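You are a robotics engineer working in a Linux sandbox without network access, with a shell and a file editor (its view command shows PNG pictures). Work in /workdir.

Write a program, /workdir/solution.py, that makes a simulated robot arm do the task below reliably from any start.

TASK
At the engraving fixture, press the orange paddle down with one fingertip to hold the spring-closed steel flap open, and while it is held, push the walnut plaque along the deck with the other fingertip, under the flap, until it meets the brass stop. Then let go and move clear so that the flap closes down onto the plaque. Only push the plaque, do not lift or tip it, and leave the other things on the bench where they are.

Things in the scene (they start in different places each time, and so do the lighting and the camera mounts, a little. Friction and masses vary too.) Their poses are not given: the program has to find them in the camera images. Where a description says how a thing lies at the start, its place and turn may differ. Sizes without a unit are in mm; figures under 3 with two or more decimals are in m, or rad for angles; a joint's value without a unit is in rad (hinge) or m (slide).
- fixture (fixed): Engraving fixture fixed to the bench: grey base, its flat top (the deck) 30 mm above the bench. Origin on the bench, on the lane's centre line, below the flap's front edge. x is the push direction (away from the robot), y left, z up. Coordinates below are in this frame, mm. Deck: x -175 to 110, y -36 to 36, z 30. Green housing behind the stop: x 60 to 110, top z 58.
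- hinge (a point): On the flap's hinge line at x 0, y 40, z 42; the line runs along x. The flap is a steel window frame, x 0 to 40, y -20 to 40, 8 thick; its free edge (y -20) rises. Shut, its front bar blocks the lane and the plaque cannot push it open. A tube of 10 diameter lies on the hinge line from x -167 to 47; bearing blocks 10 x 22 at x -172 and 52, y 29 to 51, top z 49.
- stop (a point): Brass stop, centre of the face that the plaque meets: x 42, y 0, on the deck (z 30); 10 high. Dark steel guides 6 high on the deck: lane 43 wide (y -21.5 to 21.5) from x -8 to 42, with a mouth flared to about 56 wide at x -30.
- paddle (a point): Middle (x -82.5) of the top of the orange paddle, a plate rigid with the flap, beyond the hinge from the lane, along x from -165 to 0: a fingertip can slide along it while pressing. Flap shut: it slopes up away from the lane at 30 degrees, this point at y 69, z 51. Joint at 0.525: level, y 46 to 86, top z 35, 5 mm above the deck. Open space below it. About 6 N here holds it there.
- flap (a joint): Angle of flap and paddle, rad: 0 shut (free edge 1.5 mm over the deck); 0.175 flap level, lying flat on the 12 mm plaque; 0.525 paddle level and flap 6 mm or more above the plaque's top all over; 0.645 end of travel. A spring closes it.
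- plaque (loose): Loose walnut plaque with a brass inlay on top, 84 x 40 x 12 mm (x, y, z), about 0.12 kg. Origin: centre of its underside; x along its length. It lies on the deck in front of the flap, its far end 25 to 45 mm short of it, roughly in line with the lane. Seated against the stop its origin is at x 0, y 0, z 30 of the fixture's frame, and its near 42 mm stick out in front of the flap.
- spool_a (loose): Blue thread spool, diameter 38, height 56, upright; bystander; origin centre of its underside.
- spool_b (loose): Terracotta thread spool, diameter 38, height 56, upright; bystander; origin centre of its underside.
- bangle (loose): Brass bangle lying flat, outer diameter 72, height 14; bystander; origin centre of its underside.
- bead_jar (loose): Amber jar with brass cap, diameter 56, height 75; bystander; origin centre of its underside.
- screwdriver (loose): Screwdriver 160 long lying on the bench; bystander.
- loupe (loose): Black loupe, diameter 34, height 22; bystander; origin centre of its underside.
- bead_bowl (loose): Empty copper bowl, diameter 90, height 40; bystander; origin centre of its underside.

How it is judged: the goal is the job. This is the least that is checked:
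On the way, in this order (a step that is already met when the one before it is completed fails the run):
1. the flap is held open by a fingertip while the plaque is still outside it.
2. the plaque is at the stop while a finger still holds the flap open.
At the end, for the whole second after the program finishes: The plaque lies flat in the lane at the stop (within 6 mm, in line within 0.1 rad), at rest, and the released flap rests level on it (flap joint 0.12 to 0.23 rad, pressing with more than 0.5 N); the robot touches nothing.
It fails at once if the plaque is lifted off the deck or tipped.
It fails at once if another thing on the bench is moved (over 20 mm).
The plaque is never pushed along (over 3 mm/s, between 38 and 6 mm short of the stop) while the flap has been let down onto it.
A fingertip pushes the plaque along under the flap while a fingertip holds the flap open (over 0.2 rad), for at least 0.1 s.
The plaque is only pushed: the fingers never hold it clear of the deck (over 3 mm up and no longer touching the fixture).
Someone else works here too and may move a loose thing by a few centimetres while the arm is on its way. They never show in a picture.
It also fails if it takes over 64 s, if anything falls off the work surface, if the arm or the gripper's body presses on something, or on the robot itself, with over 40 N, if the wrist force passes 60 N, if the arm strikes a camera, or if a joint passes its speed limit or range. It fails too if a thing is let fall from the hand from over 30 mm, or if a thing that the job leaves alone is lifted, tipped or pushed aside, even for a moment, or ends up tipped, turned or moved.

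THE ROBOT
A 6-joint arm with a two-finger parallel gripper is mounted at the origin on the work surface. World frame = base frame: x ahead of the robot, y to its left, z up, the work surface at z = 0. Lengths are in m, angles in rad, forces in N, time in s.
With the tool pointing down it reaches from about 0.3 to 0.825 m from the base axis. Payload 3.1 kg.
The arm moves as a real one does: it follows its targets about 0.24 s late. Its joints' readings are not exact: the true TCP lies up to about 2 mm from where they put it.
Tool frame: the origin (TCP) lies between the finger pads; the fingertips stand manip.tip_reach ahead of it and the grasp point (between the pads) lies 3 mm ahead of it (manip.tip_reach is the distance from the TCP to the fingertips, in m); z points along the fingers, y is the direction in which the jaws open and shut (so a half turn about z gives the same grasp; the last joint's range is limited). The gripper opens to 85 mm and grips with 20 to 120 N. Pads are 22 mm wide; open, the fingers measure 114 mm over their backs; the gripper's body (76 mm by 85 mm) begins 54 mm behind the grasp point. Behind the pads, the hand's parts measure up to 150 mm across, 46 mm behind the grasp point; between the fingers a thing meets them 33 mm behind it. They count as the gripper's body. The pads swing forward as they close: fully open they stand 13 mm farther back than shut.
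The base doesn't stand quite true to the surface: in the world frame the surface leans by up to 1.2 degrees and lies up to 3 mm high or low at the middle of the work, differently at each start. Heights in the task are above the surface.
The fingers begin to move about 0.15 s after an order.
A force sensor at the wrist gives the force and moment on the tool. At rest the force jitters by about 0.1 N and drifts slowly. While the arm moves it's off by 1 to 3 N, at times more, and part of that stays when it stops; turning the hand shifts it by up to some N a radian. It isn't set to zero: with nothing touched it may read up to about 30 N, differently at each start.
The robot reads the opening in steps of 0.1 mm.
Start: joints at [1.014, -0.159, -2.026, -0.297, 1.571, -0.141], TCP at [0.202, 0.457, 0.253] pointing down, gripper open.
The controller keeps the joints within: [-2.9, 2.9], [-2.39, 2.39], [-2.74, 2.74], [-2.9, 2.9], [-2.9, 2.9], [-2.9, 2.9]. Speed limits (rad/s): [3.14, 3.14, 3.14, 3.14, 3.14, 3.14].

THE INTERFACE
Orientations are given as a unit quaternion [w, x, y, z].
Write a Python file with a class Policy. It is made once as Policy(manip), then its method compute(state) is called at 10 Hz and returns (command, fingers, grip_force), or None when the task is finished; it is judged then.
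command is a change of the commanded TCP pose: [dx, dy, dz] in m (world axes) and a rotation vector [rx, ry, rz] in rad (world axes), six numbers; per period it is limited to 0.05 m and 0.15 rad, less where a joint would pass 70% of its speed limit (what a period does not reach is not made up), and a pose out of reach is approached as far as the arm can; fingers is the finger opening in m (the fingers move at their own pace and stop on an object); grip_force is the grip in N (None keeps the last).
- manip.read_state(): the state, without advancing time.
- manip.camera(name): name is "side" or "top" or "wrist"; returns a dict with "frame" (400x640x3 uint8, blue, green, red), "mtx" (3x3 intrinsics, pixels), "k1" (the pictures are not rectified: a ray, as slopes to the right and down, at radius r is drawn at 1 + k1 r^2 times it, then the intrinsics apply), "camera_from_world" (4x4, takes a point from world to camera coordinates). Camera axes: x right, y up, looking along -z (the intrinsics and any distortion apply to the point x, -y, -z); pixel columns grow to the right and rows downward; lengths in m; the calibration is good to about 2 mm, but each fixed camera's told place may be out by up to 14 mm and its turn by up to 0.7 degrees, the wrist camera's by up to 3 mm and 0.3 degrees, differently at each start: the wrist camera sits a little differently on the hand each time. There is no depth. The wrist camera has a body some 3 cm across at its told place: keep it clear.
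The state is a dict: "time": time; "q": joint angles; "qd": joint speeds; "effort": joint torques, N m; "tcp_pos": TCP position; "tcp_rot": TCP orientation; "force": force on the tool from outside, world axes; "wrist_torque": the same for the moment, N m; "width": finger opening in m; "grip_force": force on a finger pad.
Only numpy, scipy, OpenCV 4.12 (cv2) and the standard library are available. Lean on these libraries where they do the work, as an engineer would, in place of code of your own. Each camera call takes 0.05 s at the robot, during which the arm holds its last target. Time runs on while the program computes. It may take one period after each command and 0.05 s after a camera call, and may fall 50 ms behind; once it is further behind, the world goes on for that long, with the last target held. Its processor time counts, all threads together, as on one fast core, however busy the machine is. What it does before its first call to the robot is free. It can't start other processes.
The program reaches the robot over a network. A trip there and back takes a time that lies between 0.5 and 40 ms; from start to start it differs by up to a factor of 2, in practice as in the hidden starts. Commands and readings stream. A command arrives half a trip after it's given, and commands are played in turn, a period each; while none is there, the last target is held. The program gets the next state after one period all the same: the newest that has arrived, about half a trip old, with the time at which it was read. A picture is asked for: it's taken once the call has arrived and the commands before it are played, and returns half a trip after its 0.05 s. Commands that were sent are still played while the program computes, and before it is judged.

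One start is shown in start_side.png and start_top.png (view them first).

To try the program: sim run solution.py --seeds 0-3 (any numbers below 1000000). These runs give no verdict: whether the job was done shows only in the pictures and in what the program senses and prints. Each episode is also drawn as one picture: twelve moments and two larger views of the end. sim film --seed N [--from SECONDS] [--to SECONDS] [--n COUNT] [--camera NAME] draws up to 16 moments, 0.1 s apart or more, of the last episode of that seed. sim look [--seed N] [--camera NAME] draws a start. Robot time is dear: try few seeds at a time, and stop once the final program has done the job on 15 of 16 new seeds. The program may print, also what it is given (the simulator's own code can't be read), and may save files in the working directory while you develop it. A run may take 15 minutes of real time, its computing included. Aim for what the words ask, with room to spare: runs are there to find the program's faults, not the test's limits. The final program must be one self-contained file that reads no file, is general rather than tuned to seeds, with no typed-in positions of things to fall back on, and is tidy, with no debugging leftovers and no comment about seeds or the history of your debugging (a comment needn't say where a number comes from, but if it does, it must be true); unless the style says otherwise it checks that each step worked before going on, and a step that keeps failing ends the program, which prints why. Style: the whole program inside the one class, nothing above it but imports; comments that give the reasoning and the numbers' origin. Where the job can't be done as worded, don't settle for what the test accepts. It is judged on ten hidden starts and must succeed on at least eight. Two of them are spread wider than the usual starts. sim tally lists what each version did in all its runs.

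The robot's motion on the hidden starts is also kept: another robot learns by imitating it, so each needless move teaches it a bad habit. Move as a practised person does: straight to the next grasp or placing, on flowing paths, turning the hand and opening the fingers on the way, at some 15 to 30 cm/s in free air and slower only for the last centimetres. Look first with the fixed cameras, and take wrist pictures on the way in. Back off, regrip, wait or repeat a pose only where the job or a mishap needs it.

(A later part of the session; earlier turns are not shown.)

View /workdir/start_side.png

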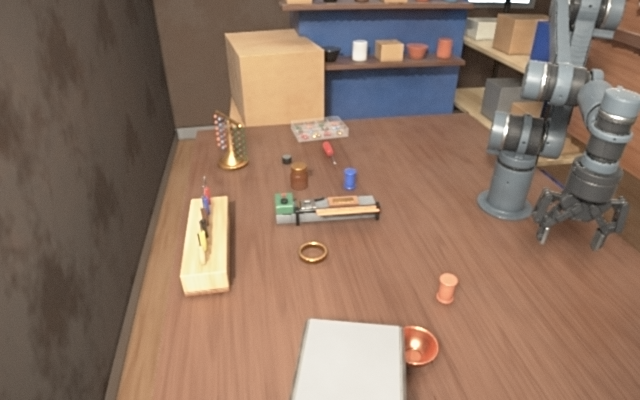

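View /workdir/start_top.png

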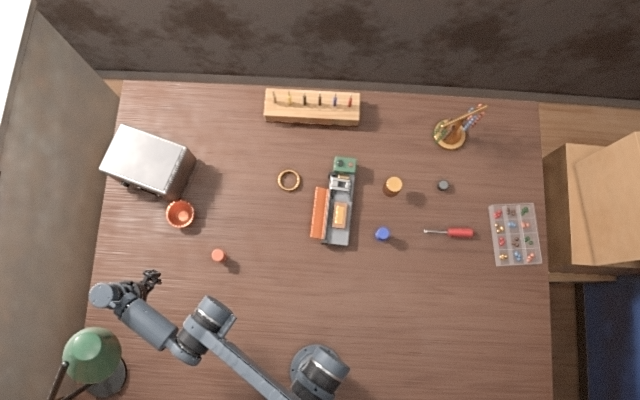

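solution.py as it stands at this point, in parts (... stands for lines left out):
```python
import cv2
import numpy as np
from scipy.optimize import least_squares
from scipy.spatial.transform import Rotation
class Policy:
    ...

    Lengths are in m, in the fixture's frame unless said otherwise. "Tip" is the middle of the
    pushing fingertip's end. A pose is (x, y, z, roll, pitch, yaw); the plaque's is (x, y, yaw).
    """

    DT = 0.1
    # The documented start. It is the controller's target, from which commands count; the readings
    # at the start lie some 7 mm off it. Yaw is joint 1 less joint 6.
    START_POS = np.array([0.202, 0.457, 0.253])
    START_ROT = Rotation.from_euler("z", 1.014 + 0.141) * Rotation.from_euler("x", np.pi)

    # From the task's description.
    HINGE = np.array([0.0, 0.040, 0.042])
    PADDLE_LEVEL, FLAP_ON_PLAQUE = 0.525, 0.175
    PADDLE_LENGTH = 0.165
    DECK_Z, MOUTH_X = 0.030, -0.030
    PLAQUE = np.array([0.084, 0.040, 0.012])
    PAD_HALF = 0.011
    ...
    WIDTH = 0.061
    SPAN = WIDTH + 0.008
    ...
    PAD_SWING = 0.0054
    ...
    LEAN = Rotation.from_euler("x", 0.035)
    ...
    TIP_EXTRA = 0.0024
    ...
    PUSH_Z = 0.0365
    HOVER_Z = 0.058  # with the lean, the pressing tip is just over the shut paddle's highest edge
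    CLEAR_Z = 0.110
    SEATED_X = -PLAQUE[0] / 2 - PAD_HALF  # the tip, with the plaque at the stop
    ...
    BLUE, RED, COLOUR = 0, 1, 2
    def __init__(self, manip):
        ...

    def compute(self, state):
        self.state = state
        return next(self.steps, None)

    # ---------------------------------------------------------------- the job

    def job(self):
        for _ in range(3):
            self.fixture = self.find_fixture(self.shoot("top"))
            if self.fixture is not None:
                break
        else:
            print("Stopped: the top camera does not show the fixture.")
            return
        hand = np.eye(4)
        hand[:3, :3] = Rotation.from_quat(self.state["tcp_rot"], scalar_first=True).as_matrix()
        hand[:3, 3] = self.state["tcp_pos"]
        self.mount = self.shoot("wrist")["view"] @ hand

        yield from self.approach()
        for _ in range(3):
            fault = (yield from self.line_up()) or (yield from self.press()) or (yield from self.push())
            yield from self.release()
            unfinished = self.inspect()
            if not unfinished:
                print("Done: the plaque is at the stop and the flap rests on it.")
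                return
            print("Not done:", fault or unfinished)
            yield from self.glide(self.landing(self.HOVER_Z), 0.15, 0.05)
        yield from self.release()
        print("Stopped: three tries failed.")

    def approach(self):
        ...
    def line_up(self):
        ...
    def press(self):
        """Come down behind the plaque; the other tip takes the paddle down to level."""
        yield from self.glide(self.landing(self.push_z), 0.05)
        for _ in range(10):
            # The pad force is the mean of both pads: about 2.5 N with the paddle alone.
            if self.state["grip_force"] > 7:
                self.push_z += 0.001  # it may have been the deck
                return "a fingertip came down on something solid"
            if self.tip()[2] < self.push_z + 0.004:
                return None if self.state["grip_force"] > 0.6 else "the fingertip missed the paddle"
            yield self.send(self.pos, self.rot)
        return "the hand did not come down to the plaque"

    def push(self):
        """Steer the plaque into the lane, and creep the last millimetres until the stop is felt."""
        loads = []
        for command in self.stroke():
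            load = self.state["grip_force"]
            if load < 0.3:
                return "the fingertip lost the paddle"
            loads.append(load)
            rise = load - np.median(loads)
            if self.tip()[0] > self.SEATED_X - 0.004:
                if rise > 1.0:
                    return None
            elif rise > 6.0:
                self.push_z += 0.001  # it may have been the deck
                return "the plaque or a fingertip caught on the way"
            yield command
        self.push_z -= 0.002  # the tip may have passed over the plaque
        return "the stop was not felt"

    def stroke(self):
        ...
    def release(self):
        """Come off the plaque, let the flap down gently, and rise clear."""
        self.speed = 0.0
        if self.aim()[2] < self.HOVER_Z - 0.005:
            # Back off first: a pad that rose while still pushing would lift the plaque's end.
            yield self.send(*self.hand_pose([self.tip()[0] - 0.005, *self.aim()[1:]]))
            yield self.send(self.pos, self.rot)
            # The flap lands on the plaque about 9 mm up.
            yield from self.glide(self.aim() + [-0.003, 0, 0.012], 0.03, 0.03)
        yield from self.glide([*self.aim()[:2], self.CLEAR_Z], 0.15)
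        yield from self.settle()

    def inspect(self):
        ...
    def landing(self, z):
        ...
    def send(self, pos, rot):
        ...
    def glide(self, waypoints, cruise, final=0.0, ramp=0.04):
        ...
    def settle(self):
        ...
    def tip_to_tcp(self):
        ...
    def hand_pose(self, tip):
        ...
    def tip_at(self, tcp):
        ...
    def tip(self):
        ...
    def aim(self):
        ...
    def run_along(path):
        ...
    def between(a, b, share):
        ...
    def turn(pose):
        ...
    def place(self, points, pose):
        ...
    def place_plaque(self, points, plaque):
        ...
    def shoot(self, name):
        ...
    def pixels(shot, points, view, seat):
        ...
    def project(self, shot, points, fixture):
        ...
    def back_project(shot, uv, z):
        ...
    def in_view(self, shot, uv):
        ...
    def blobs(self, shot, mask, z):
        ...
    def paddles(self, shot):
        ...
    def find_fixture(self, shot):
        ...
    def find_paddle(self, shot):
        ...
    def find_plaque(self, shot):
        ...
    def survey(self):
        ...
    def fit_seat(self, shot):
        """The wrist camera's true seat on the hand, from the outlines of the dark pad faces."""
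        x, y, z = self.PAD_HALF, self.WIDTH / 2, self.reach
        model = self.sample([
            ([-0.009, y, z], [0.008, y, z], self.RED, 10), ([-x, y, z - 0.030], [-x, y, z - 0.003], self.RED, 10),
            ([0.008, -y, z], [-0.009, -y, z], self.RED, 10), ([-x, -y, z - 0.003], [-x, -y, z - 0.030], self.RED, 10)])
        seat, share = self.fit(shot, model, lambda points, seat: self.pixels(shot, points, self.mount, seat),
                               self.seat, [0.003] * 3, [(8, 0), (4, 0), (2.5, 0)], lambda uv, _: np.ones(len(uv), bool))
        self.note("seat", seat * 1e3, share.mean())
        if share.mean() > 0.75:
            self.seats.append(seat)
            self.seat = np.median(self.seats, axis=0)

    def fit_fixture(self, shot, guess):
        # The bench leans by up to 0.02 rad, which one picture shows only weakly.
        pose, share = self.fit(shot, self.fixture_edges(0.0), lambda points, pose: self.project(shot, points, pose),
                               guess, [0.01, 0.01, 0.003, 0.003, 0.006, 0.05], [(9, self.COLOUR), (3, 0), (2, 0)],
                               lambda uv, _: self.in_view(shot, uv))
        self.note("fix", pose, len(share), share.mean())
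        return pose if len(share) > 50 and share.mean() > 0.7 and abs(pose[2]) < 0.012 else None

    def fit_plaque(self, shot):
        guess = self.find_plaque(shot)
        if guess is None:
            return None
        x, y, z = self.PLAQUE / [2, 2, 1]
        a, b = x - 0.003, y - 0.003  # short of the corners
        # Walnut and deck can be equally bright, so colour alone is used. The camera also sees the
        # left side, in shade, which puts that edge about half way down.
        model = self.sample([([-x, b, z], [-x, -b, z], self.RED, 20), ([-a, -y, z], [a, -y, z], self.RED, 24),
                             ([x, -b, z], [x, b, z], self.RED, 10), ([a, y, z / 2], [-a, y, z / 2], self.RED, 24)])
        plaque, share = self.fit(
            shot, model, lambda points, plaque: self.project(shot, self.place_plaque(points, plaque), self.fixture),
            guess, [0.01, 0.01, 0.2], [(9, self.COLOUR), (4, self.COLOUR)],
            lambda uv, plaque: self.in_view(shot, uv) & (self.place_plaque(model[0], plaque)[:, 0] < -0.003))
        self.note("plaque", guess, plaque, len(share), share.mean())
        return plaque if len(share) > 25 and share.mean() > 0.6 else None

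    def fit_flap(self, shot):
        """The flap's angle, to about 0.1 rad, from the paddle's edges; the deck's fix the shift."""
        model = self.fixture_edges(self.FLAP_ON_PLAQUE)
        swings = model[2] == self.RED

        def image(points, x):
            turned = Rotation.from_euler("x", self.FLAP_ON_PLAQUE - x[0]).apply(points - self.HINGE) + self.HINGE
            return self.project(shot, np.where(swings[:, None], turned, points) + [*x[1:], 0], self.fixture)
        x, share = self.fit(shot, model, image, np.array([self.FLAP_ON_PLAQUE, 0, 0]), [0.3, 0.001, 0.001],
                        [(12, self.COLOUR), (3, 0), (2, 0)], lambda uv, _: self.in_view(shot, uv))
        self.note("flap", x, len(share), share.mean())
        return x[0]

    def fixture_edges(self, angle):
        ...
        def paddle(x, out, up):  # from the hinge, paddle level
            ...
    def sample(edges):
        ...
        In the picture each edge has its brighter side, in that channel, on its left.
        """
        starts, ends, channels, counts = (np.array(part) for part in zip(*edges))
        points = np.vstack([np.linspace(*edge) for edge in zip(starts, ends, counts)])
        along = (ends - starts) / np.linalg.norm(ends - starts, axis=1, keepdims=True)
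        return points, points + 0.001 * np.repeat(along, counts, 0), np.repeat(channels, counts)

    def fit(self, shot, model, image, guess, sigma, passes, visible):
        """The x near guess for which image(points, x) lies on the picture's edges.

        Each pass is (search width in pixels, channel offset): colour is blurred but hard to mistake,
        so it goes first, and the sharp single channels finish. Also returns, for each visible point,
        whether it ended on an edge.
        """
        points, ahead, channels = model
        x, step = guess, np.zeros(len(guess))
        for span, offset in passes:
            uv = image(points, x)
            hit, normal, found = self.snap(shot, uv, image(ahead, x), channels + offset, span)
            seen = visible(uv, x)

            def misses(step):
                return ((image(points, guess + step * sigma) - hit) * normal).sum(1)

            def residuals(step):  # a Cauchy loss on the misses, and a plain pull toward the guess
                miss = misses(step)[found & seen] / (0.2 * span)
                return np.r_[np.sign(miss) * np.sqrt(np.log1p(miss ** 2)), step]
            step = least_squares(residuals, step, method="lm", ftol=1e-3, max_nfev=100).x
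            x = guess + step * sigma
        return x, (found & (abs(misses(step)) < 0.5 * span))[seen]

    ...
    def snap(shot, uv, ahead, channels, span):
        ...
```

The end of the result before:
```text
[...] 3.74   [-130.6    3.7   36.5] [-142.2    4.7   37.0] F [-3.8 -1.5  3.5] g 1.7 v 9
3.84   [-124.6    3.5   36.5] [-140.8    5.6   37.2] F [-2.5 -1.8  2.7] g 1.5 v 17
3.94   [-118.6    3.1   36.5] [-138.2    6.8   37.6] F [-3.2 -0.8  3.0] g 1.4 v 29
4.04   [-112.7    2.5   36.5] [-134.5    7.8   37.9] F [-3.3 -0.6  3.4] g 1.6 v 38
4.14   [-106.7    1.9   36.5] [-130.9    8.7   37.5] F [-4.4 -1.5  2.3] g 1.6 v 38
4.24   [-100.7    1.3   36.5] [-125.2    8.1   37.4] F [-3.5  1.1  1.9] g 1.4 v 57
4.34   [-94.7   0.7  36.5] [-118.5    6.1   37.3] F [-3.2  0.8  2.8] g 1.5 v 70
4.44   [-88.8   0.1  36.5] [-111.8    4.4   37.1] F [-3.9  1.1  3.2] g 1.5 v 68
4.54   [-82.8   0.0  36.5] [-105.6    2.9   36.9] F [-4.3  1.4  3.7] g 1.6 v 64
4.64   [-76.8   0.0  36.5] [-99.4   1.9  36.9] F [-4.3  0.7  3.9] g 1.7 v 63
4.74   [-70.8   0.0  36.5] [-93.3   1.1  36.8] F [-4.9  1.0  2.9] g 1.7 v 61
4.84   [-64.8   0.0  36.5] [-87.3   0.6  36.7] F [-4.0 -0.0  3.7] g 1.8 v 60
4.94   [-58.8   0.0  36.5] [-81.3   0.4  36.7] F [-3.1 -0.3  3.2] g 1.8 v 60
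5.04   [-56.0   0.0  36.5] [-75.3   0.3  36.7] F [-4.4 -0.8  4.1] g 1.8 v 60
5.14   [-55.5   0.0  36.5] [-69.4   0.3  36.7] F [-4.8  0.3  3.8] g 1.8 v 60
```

```bash
cd /workdir; cp solution.py dev/with_notes.py; python3 - <<'E'
import re
s=open('solution.py').read()
s=re.sub(r'\n +self\.note\(.*','',s)
def rep(a,b):
    global s
    assert s.count(a)==1,a
    s=s.replace(a,b)
rep("""        for _ in range(3):
            fault = (""","""        for attempt in range(3):
            if attempt:
                yield from self.glide(self.landing(self.HOVER_Z), 0.15, 0.05)
            fault = (""")
rep("""            print("Not done:", fault or unfinished)
            yield from self.glide(self.landing(self.HOVER_Z), 0.15, 0.05)
        yield from self.release()
""","""            print("Not done:", fault or unfinished)
""")
rep("    def job(self):\n","""    def job(self):
        \"\"\"Yields the commands. Each step returns None if it worked, or else what went wrong.\"\"\"
""")
rep("""        x, share = self.fit(shot, model, image, np.array([self.FLAP_ON_PLAQUE, 0, 0]), [0.3, 0.001, 0.001],
                        [(12""","""        x, _ = self.fit(shot, model, image, np.array([self.FLAP_ON_PLAQUE, 0, 0]), [0.3, 0.001, 0.001],
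                        [(12""")
s=re.sub(r'\bshare\.mean','on_edge.mean',s).replace('len(share)','len(on_edge)')
s=s.replace('seat, share =','seat, on_edge =').replace('pose, share =','pose, on_edge =').replace('plaque, share =','plaque, on_edge =')
rep("""        seat, on_edge = self.fit(shot, model, lambda points, seat: self.pixels(shot, points, self.mount, seat),
                               self.seat, [0.003] * 3, [(8, 0), (4, 0), (2.5, 0)], lambda uv, _: np.ones(len(uv), bool))""",
"""        seat, on_edge = self.fit(
            shot, model, lambda points, seat: self.pixels(shot, points, self.mount, seat),
            self.seat, [0.003] * 3, [(8, 0), (4, 0), (2.5, 0)], lambda uv, _: np.ones(len(uv), bool))""")
rep("""        # The bench leans by up to 0.02 rad, which one picture shows only weakly.
        pose, on_edge = self.fit(shot, self.fixture_edges(0.0), lambda points, pose: self.project(shot, points, pose),
                               guess, [0.01, 0.01, 0.003, 0.003, 0.006, 0.05], [(9, self.COLOUR), (3, 0), (2, 0)],
                               lambda uv, _: self.in_view(shot, uv))""",
"""        \"\"\"The fixture's pose in one picture: the readings' error changes from picture to picture.\"\"\"
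        # The bench leans by up to 0.02 rad. A picture shows that only weakly, so each adds a little.
        pose, on_edge = self.fit(
            shot, self.fixture_edges(0.0), lambda points, pose: self.project(shot, points, pose),
            guess, [0.01, 0.01, 0.003, 0.003, 0.006, 0.05], [(9, self.COLOUR), (3, 0), (2, 0)],
            lambda uv, _: self.in_view(shot, uv))""")
rep("""    def fit_plaque(self, shot):
""","""    def fit_plaque(self, shot):
        \"\"\"The plaque's pose from the part of its outline that is in front of the flap, or None.\"\"\"
""")
rep("about 2.5 N with the paddle alone","about 2 N with the paddle alone")
rep("The flap lands on the plaque about 9 mm up.","The flap lands on the plaque about 8 mm up.")
rep("lie some 7 mm off it","lie several mm off it")
rep("""            rise = load - np.median(loads)
""","""            rise = load - np.median(loads)  # steady to 0.3 N in sliding; the wrist force is noisier
""")
rep("def fit(self, shot, model, image, guess, sigma, passes, visible):\n        \"\"\"The x near guess for","def fit(self, shot, model, image, guess, sigma, passes, visible):\n        \"\"\"The x near guess (by about sigma) for")
open('solution.py','w').write(s)
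E
sed -n 1,260p solution.py; awk 'length>120' solution.py; grep -n "note\|share" solution.py
```

```bash
cd /workdir; sim run solution.py --seeds 100-107
```

```text
import cv2
import numpy as np
from scipy.optimize import least_squares
from scipy.spatial.transform import Rotation


class Policy:
    """Holds the flap's paddle down with the left fingertip and pushes the plaque home with the right.

    The jaws are set across the lane, one tip over its centre line and the other over the paddle.
    The paddle runs along the lane, so one stroke down opens the flap and one stroke forward pushes
    the plaque while the other tip slides on the paddle. The top camera finds the fixture roughly;
    wrist pictures on the way in fix it, and the plaque, by fitting their edges.

    Lengths are in m, in the fixture's frame unless said otherwise. "Tip" is the middle of the
    pushing fingertip's end. A pose is (x, y, z, roll, pitch, yaw); the plaque's is (x, y, yaw).
    """

    DT = 0.1
    # The documented start. It is the controller's target, from which commands count; the readings
    # at the start lie several mm off it. Yaw is joint 1 less joint 6.
    START_POS = np.array([0.202, 0.457, 0.253])
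    START_ROT = Rotation.from_euler("z", 1.014 + 0.141) * Rotation.from_euler("x", np.pi)

    # From the task's description.
    HINGE = np.array([0.0, 0.040, 0.042])
    PADDLE_LEVEL, FLAP_ON_PLAQUE = 0.525, 0.175
    PADDLE_LENGTH = 0.165
    DECK_Z, MOUTH_X = 0.030, -0.030
    PLAQUE = np.array([0.084, 0.040, 0.012])
    PAD_HALF = 0.011

    # Pads are about 8 mm thick, so this opening puts the tips 69 mm apart: one on the lane's
    # centre line, one mid-paddle.
    WIDTH = 0.061
    SPAN = WIDTH + 0.008
    # The pads swing back 13 mm on a circular arc as they open; this much of it at WIDTH.
    PAD_SWING = 0.0054
    # The hand leans so that the pressing tip is 2.4 mm the higher. The paddle then cannot reach its
    # end of travel before the pushing tip reaches the deck, and the plaque's whole height is usable.
    LEAN = Rotation.from_euler("x", 0.035)
    # Measured by touching the deck: the tips meet things this much sooner than the pictures say.
    TIP_EXTRA = 0.0024
    # The tip has from the deck (30 mm) to the plaque's top (42 mm) to work in. Joint friction makes
    # it sag by up to 3 mm during the push, so it starts a little above the middle.
    PUSH_Z = 0.0365
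    HOVER_Z = 0.058  # with the lean, the pressing tip is just over the shut paddle's highest edge
    CLEAR_Z = 0.110
    SEATED_X = -PLAQUE[0] / 2 - PAD_HALF  # the tip, with the plaque at the stop

    # Picture channels for edge finding. Adding COLOUR gives blue less red, or red less blue.
    BLUE, RED, COLOUR = 0, 1, 2

    def __init__(self, manip):
        cv2.setNumThreads(1)
        self.manip = manip
        self.reach = manip.tip_reach - self.PAD_SWING
        self.pos, self.rot, self.speed = self.START_POS, self.START_ROT, 0.0  # as commanded, world
        self.push_z = self.PUSH_Z
        self.state = None
        self.fixture = None  # pose in the world
        self.fixture_fitted = False
        self.plaque = None
        self.mount = None  # wrist camera from tool, as told
        self.seat = np.zeros(3)  # the shift, in camera axes, that makes the told mount true
        self.seats = []
        self.steps = self.job()

    def compute(self, state):
        self.state = state
        return next(self.steps, None)

    # ---------------------------------------------------------------- the job

    def job(self):
        """Yields the commands. Each step returns None if it worked, or else what went wrong."""
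        for _ in range(3):
            self.fixture = self.find_fixture(self.shoot("top"))
            if self.fixture is not None:
                break
        else:
            print("Stopped: the top camera does not show the fixture.")
            return
        hand = np.eye(4)
        hand[:3, :3] = Rotation.from_quat(self.state["tcp_rot"], scalar_first=True).as_matrix()
        hand[:3, 3] = self.state["tcp_pos"]
        self.mount = self.shoot("wrist")["view"] @ hand

        yield from self.approach()
        for attempt in range(3):
            if attempt:
                yield from self.glide(self.landing(self.HOVER_Z), 0.15, 0.05)
            fault = (yield from self.line_up()) or (yield from self.press()) or (yield from self.push())
            yield from self.release()
            unfinished = self.inspect()
            if not unfinished:
                print("Done: the plaque is at the stop and the flap rests on it.")
                return
            print("Not done:", fault or unfinished)
        print("Stopped: three tries failed.")

    def approach(self):
        """One curve from the start to just over the paddle, bent as the wrist pictures come in."""
        start, start_rot = self.pos, self.rot
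        goal, goal_rot = self.hand_pose(self.landing(self.HOVER_Z))
        looks = [0.26, 0.17, 0.10]  # the hand's distance from the goal just before each picture
        u, look = 0.0, False
        while u < 1:
            # A picture holds the arm for some 0.09 s; longer steps either side of it keep the pace even.
            period = self.DT + 0.045
            if look:
                self.survey()
                look = False
            elif looks and np.linalg.norm(self.state["tcp_pos"] - goal) < looks[0]:
                looks.pop(0)
                look = True
            else:
                period = self.DT
            want, want_rot = self.hand_pose(self.landing(self.HOVER_Z))
            goal, goal_rot = goal + 0.5 * (want - goal), self.between(goal_rot, want_rot, 0.5)
            # A Bezier curve that leaves level, high over the other things, and arrives straight down.
            s = np.linspace(u, 1, 50)[:, None]
            path = ((1 - s) ** 3 * start + 3 * (1 - s) ** 2 * s * np.r_[goal[:2], start[2]]
                    + 3 * (1 - s) * s ** 2 * (goal + [0, 0, 0.11]) + s ** 3 * goal)
            run = self.run_along(path)
            self.speed = min(0.28, self.speed + 0.06, 0.05 + 1.3 * run[-1])
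            u, *pos = (np.interp(self.speed * period, run, v) for v in np.c_[s, path].T)
            turned = min(1, u / 0.7)
            yield self.send(np.array(pos), self.between(start_rot, goal_rot, turned ** 2 * (3 - 2 * turned)))

    def line_up(self):
        """A last look before coming down, since the plaque may have been moved meanwhile."""
        for _ in range(4):
            if not self.survey():
                yield from self.glide(self.aim() + [0, 0, 0.015], 0.10)
                yield from self.settle()
            elif np.linalg.norm((self.landing(self.HOVER_Z) - self.aim())[:2]) > 0.004:
                yield from self.glide(self.landing(self.HOVER_Z), 0.10)
                yield from self.settle()
            else:
                return None
        return "the wrist camera does not show the fixture and a still plaque clearly"

    def press(self):
        """Come down behind the plaque; the other tip takes the paddle down to level."""
        yield from self.glide(self.landing(self.push_z), 0.05)
        for _ in range(10):
            # The pad force is the mean of both pads: about 2 N with the paddle alone.
            if self.state["grip_force"] > 7:
                self.push_z += 0.001  # it may have been the deck
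                return "a fingertip came down on something solid"
            if self.tip()[2] < self.push_z + 0.004:
                return None if self.state["grip_force"] > 0.6 else "the fingertip missed the paddle"
            yield self.send(self.pos, self.rot)
        return "the hand did not come down to the plaque"

    def push(self):
        """Steer the plaque into the lane, and creep the last millimetres until the stop is felt."""
        loads = []
        for command in self.stroke():
            load = self.state["grip_force"]
            if load < 0.3:
                return "the fingertip lost the paddle"
            loads.append(load)
            rise = load - np.median(loads)  # steady to 0.3 N in sliding; the wrist force is noisier
            if self.tip()[0] > self.SEATED_X - 0.004:
                if rise > 1.0:
                    return None
            elif rise > 6.0:
                self.push_z += 0.001  # it may have been the deck
                return "the plaque or a fingertip caught on the way"
            yield command
        self.push_z -= 0.002  # the tip may have passed over the plaque
        return "the stop was not felt"

    def stroke(self):
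        """The commands of the push, to 4 mm beyond where the stop should be felt."""
        length, yaw = self.PLAQUE[0], self.plaque[2]
        near, far = self.place_plaque([[-length / 2, 0, 0], [length / 2, 0, 0]], self.plaque)
        way = []
        run = self.MOUTH_X + 0.004 - far[0]
        if run > 0.003:
            # The mouth takes a nose up to 8 mm off centre. If it would be over 4 mm off, swing the
            # tail the same way: the nose goes the other way by half as much, as a trailer's does.
            miss = far[1] + yaw * run
            swing = np.clip(2 * (miss - np.clip(miss, -0.004, 0.004)), -0.5 * run, 0.5 * run)
            way.append([near[0] + run - self.PAD_HALF, near[1] + yaw * run + swing, self.push_z])
        # The guides then hold the nose; the tail must be on the centre line before it is far in.
        way += [[x, 0, self.push_z] for x in (self.SEATED_X - 0.035, self.SEATED_X - 0.003)
                if x > near[0] - self.PAD_HALF]
        if way:
            self.speed = 0.0
            yield from self.glide(way, 0.06, 0.005, ramp=0.012)  # a soft start keeps the tip on line
        # The arm is stiff (some 12 N/mm) and runs 0.24 s late: only a creep meets the stop softly.
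        yield from self.glide([self.SEATED_X + 0.004, 0, self.push_z], 0.005, 0.005)
        yield from self.settle()

    def release(self):
        """Come off the plaque, let the flap down gently, and rise clear."""
        self.speed = 0.0
        if self.aim()[2] < self.HOVER_Z - 0.005:
            # Back off first: a pad that rose while still pushing would lift the plaque's end.
            yield self.send(*self.hand_pose([self.tip()[0] - 0.005, *self.aim()[1:]]))
            yield self.send(self.pos, self.rot)
            # The flap lands on the plaque about 8 mm up.
            yield from self.glide(self.aim() + [-0.003, 0, 0.012], 0.03, 0.03)
        yield from self.glide([*self.aim()[:2], self.CLEAR_Z], 0.15)
        yield from self.settle()

    def inspect(self):
        """What is still wrong, as the wrist camera sees it; None if the job is done."""
        shot = self.shoot("wrist")
        self.plaque = self.fit_plaque(shot)
        if self.plaque is None:
            return "the plaque is not to be seen"
        if abs(self.plaque[0]) > 0.0035 or abs(self.plaque[2]) > 0.08:
            return "the plaque is not seated at the stop"
        if self.state["grip_force"] > 0 or self.fit_flap(shot) > (self.FLAP_ON_PLAQUE + self.PADDLE_LEVEL) / 2:
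            return "the flap has not come down on the plaque"
        return None

    def landing(self, z):
        """The tip's place at height z as it comes down to 6 mm behind the plaque's near end.

        The way down slants forward: joints stick when they reverse, which throws the tip off line,
        and so they reverse before the plaque is touched.
        """
        if self.plaque is None:  # not seen yet: behind the farthest back the task says it lies
            near = [-0.045 - self.PLAQUE[0], 0]
        else:
            near = self.place_plaque([-self.PLAQUE[0] / 2, 0, 0], self.plaque)
        x = near[0] - self.PAD_HALF - 0.006
        slanted = x - 0.25 * (z - self.push_z)
        return np.array([max(slanted, min(x, -self.PADDLE_LENGTH)), near[1], z])  # not off the paddle's end

    # ---------------------------------------------------------------- motion

    def send(self, pos, rot):
        """The command toward a TCP pose, kept inside the controller's limits, which drop any excess."""
        move, turn = pos - self.pos, (rot * self.rot.inv()).as_rotvec()
        move *= 0.045 / max(0.045, np.linalg.norm(move))
        turn *= 0.12 / max(0.12, np.linalg.norm(turn))
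        self.pos, self.rot = self.pos + move, Rotation.from_rotvec(turn) * self.rot
        return np.r_[move, turn], self.WIDTH, 120  # the firmest grip, so that the jaws hold their opening

    def glide(self, waypoints, cruise, final=0.0, ramp=0.04):
        """Move the tip through waypoints, from the present speed by way of cruise to final."""
        path = np.vstack([self.aim(), waypoints])
        run = self.run_along(path)
        done = 0.0
        # A part step at the end is left to the next move, so that the speed does not dip.
        while run[-1] - done > 1e-5 + 0.5 * final * self.DT:
            self.speed = min(cruise, self.speed + ramp, np.sqrt(final ** 2 + 0.5 * (run[-1] - done)))
            done += self.speed * self.DT
            yield self.send(*self.hand_pose(np.array([np.interp(done, run, axis) for axis in path.T])))

    def settle(self):
        """Let the arm, which runs late, catch up."""
        self.speed = 0.0
        for _ in range(4):
289:    def between(a, b, share):
290:        return Rotation.from_rotvec(share * (b * a.inv()).as_rotvec()) * a
```

```text
seed 100: ran (8.86 s)
  peaks (forces smoothed over 0.04 s; joint_speed as a share of its limit): {'wrist_N': 11.39, 'joint_speed': 0.33}
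  printed:
    Done: the plaque is at the stop and the flap rests on it.
seed 101: ran (9.36 s)
  peaks (forces smoothed over 0.04 s; joint_speed as a share of its limit): {'wrist_N': 14.33, 'joint_speed': 0.29}
  printed:
    Done: the plaque is at the stop and the flap rests on it.
seed 102: ran (9.66 s)
  peaks (forces smoothed over 0.04 s; joint_speed as a share of its limit): {'wrist_N': 9.82, 'joint_speed': 0.21}
  printed:
    Done: the plaque is at the stop and the flap rests on it.
seed 103: ran (9.36 s)
  peaks (forces smoothed over 0.04 s; joint_speed as a share of its limit): {'wrist_N': 10.48, 'joint_speed': 0.23}
  printed:
    Done: the plaque is at the stop and the flap rests on it.
seed 104: ran (9.56 s)
  peaks (forces smoothed over 0.04 s; joint_speed as a share of its limit): {'wrist_N': 11.39, 'joint_speed': 0.24}
  printed:
    Done: the plaque is at the stop and the flap rests on it.
seed 105: ran (9.56 s)
  peaks (forces smoothed over 0.04 s; joint_speed as a share of its limit): {'wrist_N': 11.81, 'joint_speed': 0.25}
  printed:
    Done: the plaque is at the stop and the flap rests on it.
seed 106: ran (9.69 s)
  peaks (forces smoothed over 0.04 s; joint_speed as a share of its limit): {'wrist_N': 12.05, 'joint_speed': 0.23}
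  printed:
    Done: the plaque is at the stop and the flap rests on it.
seed 107: ran (9.58 s)
  peaks (forces smoothed over 0.04 s; joint_speed as a share of its limit): {'wrist_N': 9.79, 'joint_speed': 0.27}
  printed:
    Done: the plaque is at the stop and the flap rests on it.
seed 100 drawn, picture: /workdir/pics/film_22_100.png
seed 101 drawn, picture: /workdir/pics/film_22_101.png
seed 102 drawn, picture: /workdir/pics/film_22_102.png
seed 103 drawn, picture: /workdir/pics/film_22_103.png
seed 104 drawn, picture: /workdir/pics/film_22_104.png
seed 105 drawn, picture: /workdir/pics/film_22_105.png
seed 106 drawn, picture: /workdir/pics/film_22_106.png
seed 107 drawn, picture: /workdir/pics/film_22_107.png
8 run
```

```bash
cd /workdir; cat > dev/ends.py <<'E'
import cv2,numpy as np,sys,glob
ims=[]
for s in sys.argv[1:]:
    f=max(glob.glob(f'pics/film_*_{s}.png'),key=lambda f:int(f.split('_')[1]));a=cv2.imread(f)
    t=np.hstack([a[675:1025,170:520],a[790:1000,780:990].repeat(5,0).repeat(5,1)[::3,::3]]);cv2.putText(t,s,(5,25),0,.8,(0,255,255),2);ims.append(t)
cv2.imwrite('m.png',np.vstack([np.hstack(ims[i:i+2]) for i in range(0,len(ims),2)]))
E
python3 dev/ends.py 100 101 102 103 104 105 106 107
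for s in $(seq 200 239); do sim look --seed $s --camera top; done | awk '{print $2}' > dev/looks.txt
python3 - <<'E'
import pickle,numpy as np,cv2
from solution import Policy
log,shots=pickle.load(open('dev/logs/000.pkl','rb'));c=shots[0][1]
class M:
    tip_reach=.022
    def camera(s,n): return c
p=Policy(M());ims=[]
for f in open('dev/looks.txt').read().split():
    c['frame']=cv2.imread(f);sh=p.shoot('')
    greens=[b[0] for b in p.blobs(sh,sh['lab'][...,1]<125,.058)]
    F=sorted([(abs(l-.165)+m+np.linalg.norm(g-p.place([.085,0,0],po)[:2]),po) for l,m,po in p.paddles(sh) for g in greens],key=lambda f:f[0])
    other=[m for m,po in F if np.linalg.norm(po[:2]-F[0][1][:2])>.03]
    print('%.3f'%F[0][0],F[0][1][[0,1,5]].round(2),'next %.2f'%other[0],end=' | ')
E
```

View /workdir/m.png

```bash
cd /workdir; sim film --seed 101 --from 3 --to 8.2 --n 16 --camera wrist
```

```text
0.017 [ 0.53  0.02 -0.03] next 0.41 | 0.013 [0.61 0.08 0.05] next 0.46 | 0.009 [ 0.49 -0.1   0.13] next 0.53 | 0.012 [ 0.55  0.17 -0.28] next 0.23 | 0.009 [ 0.61  0.14 -0.2 ] next 0.63 | 0.010 [ 0.58  0.1  -0.32] next 0.57 | 0.010 [ 0.62  0.04 -0.13] next 0.54 | 0.011 [ 0.62 -0.07 -0.08] next 0.62 | 0.012 [0.59 0.08 0.19] next 0.35 | 0.007 [ 0.61 -0.03 -0.07] next 0.57 | 0.014 [ 0.5  -0.05  0.12] next 0.70 | 0.013 [ 0.66  0.09 -0.28] next 0.30 | 0.012 [ 0.59 -0.1  -0.16] next 0.44 | 0.009 [ 0.64  0.03 -0.09] next 0.38 | 0.006 [ 0.54 -0.05  0.08] next 0.57 | 0.012 [0.52 0.12 0.17] next 0.48 | 0.014 [ 0.62 -0.08  0.01] next 0.44 | 0.013 [0.64 0.15 0.25] next 0.26 | 0.013 [ 0.52 -0.04 -0.04] next 0.51 | 0.014 [ 0.49  0.06 -0.2 ] next 0.46 | 0.008 [ 0.49 -0.12 -0.29] next 0.59 | 0.010 [ 0.48  0.1  -0.22] next 0.44 | 0.013 [ 0.58 -0.   -0.24] next 0.45 | 0.010 [ 0.52 -0.12 -0.17] next 0.41 | 0.012 [ 0.56  0.03 -0.27] next 0.37 | 0.011 [ 0.53 -0.03 -0.12] next 0.59 | 0.011 [ 0.49  0.05 -0.1 ] next 0.30 | 0.006 [ 0.59  0.06 -0.11] next 0.63 | 0.017 [0.66 0.1  0.04] next 0.41 | 0.008 [0.57 0.13 0.16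] next 0.28 | 0.011 [0.65 0.13 0.33] next 0.40 | 0.018 [0.59 0.07 0.12] next 0.12 | 0.010 [ 0.67  0.04 -0.16] next 0.48 | 0.015 [0.52 0.13 0.04] next 0.40 | 0.013 [ 0.58  0.1  -0.31] next 0.44 | 0.010 [ 0.52  0.03 -0.28] next 0.37 | 0.009 [0.59 0.02 0.09] next 0.54 | 0.009 [ 0.59 -0.12 -0.05] next 0.11 | 0.014 [ 0.56  0.06 -0.05] next 0.51 | 0.008 [ 0.67  0.02 -0.18] next 0.50 |
```

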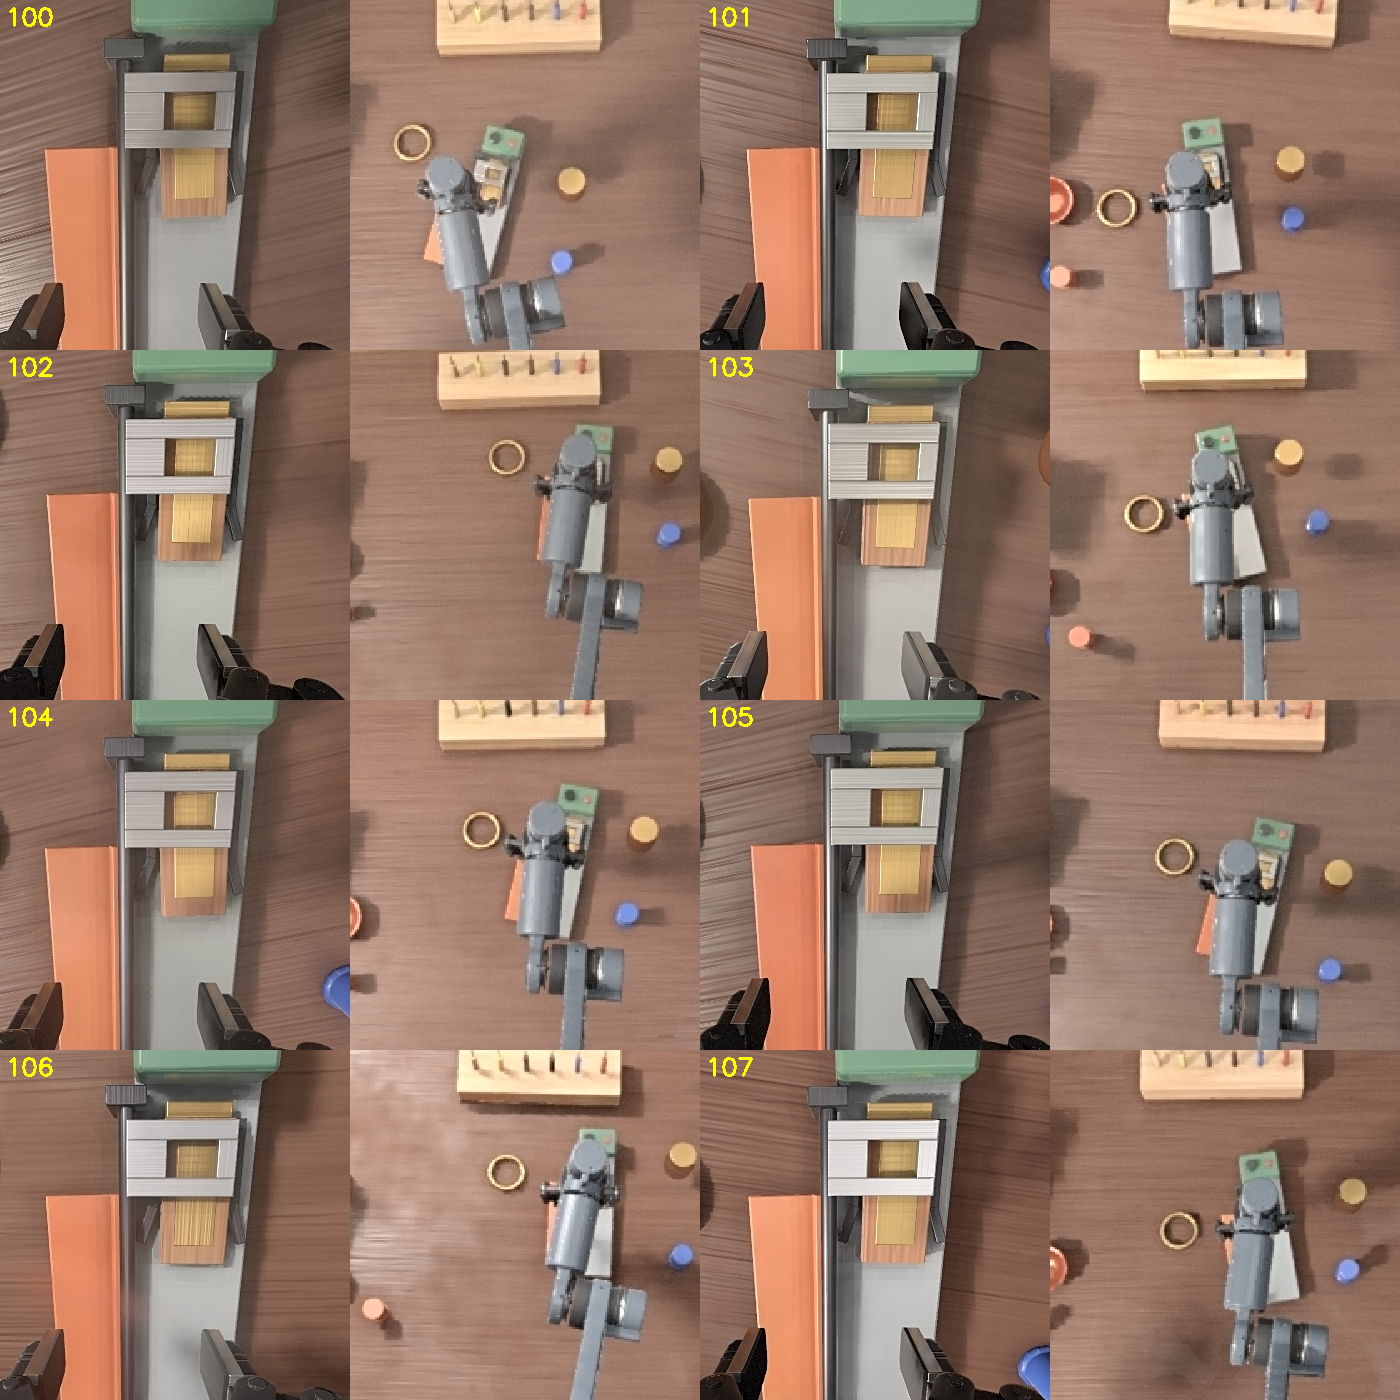

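```text
picture: /workdir/pics/part_0_101.png
```

View /workdir/pics/part_0_101.png

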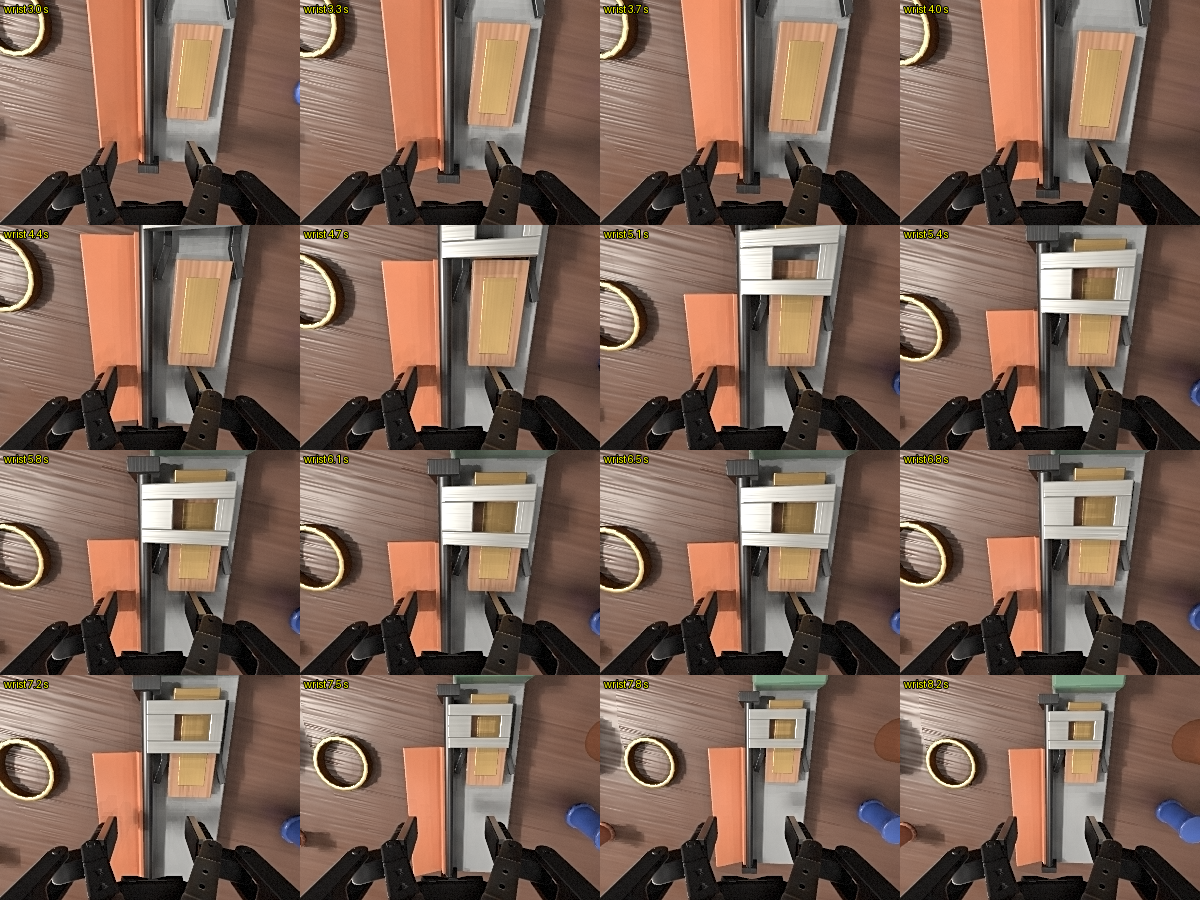

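```bash
cd /workdir; for s in 202-203 211 217 220-221 230 239; do sim run solution.py --seeds $s | grep -v "printed\|drawn\| run$"; done; python3 dev/ends.py 202 203 211 217 220 221 230 239; sim tally
```

View /workdir/m.png

```text
seed 202: ran (10.0 s)
  peaks (forces smoothed over 0.04 s; joint_speed as a share of its limit): {'wrist_N': 13.71, 'joint_speed': 0.29}
    Done: the plaque is at the stop and the flap rests on it.
seed 203: ran (8.96 s)
  peaks (forces smoothed over 0.04 s; joint_speed as a share of its limit): {'wrist_N': 9.57, 'joint_speed': 0.29}
    Done: the plaque is at the stop and the flap rests on it.
seed 211: ran (9.26 s)
  peaks (forces smoothed over 0.04 s; joint_speed as a share of its limit): {'wrist_N': 10.48, 'joint_speed': 0.26}
    Done: the plaque is at the stop and the flap rests on it.
seed 217: ran (9.66 s)
  peaks (forces smoothed over 0.04 s; joint_speed as a share of its limit): {'wrist_N': 10.84, 'joint_speed': 0.23}
    Done: the plaque is at the stop and the flap rests on it.
seed 220: ran (9.66 s)
  peaks (forces smoothed over 0.04 s; joint_speed as a share of its limit): {'wrist_N': 12.25, 'joint_speed': 0.31}
    Done: the plaque is at the stop and the flap rests on it.
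seed 221: ran (9.01 s, 0.06 s of it while the program computed)
  peaks (forces smoothed over 0.04 s; joint_speed as a share of its limit): {'wrist_N': 11.59, 'joint_speed': 0.27}
    Done: the plaque is at the stop and the flap rests on it.
seed 230: ran (9.47 s)
  peaks (forces smoothed over 0.04 s; joint_speed as a share of its limit): {'wrist_N': 11.24, 'joint_speed': 0.22}
    Done: the plaque is at the stop and the flap rests on it.
seed 239: ran (9.58 s)
  peaks (forces smoothed over 0.04 s; joint_speed as a share of its limit): {'wrist_N': 12.57, 'joint_speed': 0.27}
    Done: the plaque is at the stop and the flap rests on it.
version 1, dev/explore.py: 1 runs, on seeds 1; peak wrist force 0 N, highest fall 0 mm, largest shift of a thing to be left alone 0 mm
version 2, dev/explore.py: 1 runs, on seeds 1; peak wrist force 1 N, highest fall 0 mm, largest shift of a thing to be left alone 0 mm
version 3, dev/t.py: 2 runs, on seeds 1-2; peak wrist force 38 N, highest fall 0 mm, largest shift of a thing to be left alone 0 mm
version 4, dev/t.py: 4 runs, on seeds 3-6; peak wrist force 48 N, highest fall 0 mm, largest shift of a thing to be left alone 0 mm
version 5, dev/t.py: 4 runs, on seeds 10-13; peak wrist force 12 N, highest fall 0 mm, largest shift of a thing to be left alone 0 mm
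version 6, dev/t.py: 1 runs, on seeds 14; peak wrist force 13 N, highest fall 0 mm, largest shift of a thing to be left alone 0 mm
version 7, dev/t.py: 1 runs, on seeds 11; peak wrist force 10 N, highest fall 0 mm, largest shift of a thing to be left alone 0 mm
version 8, solution.py as it stands: 16 runs, on seeds 100-107,202-203,211,217,220-221,230,239; peak wrist force 14 N, highest fall 0 mm, largest shift of a thing to be left alone 0 mm
```

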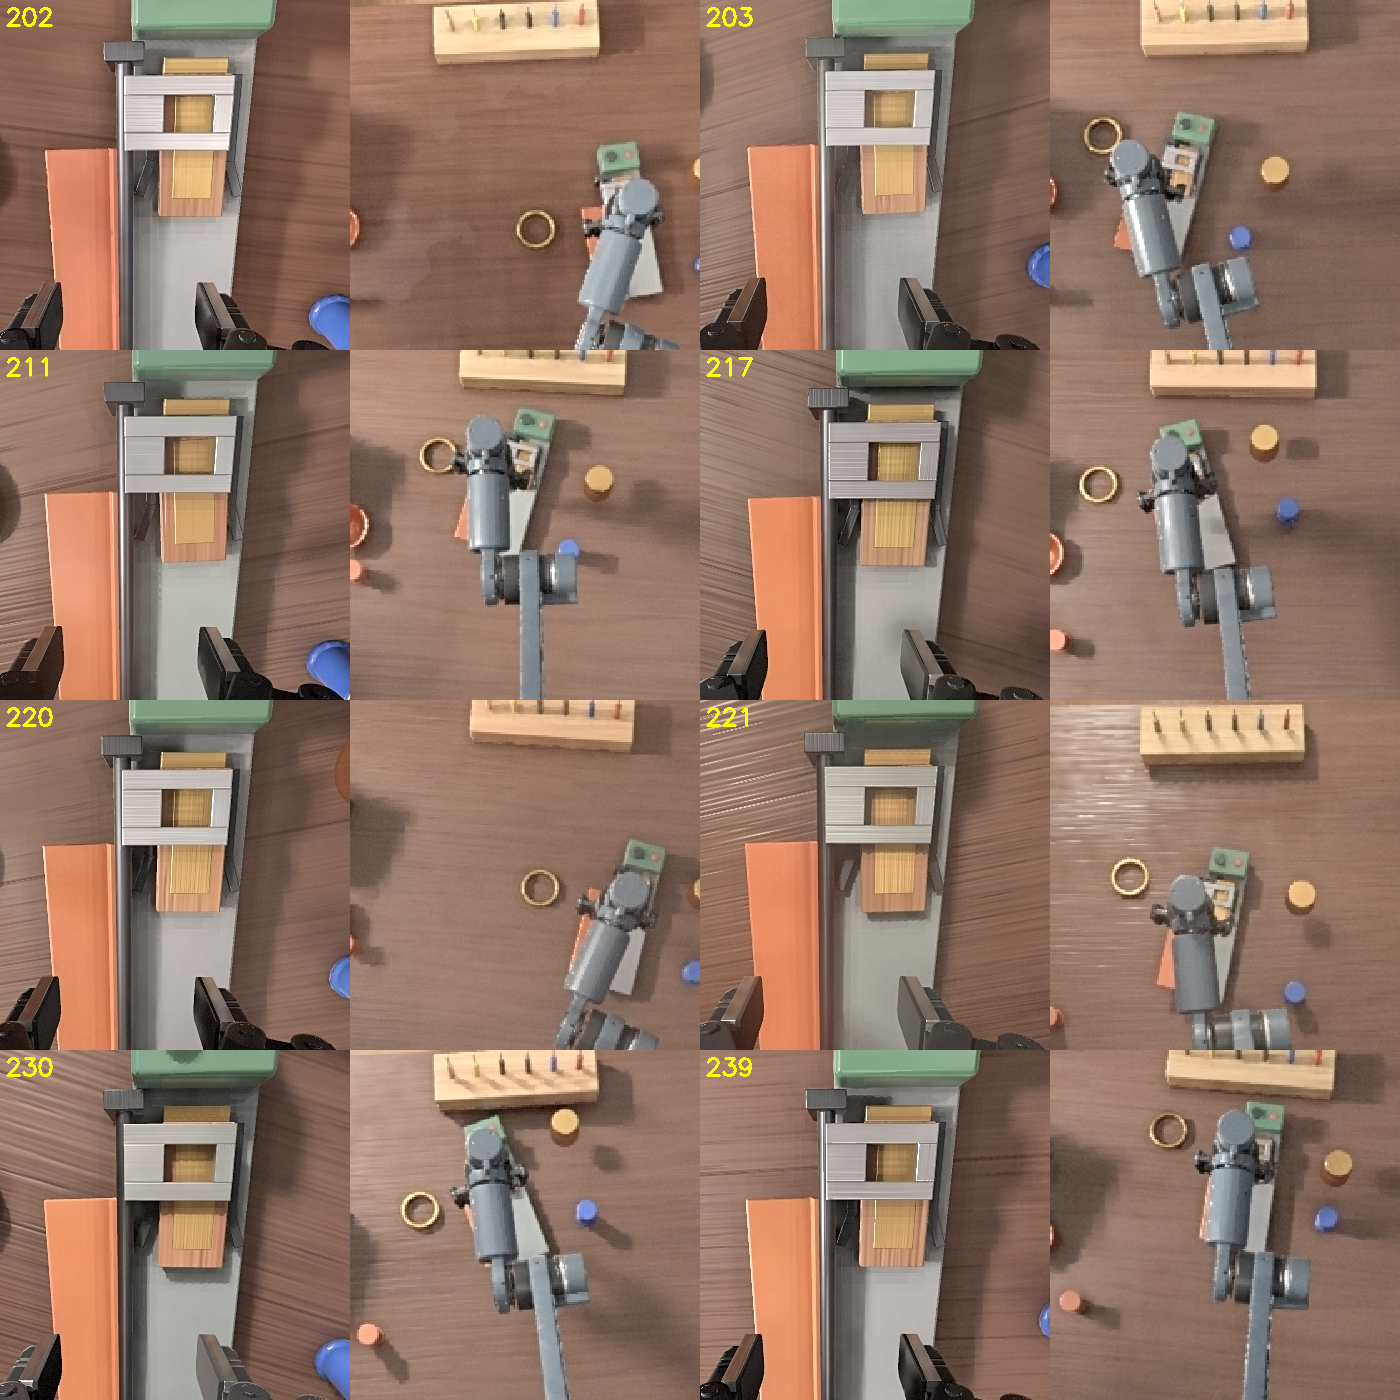

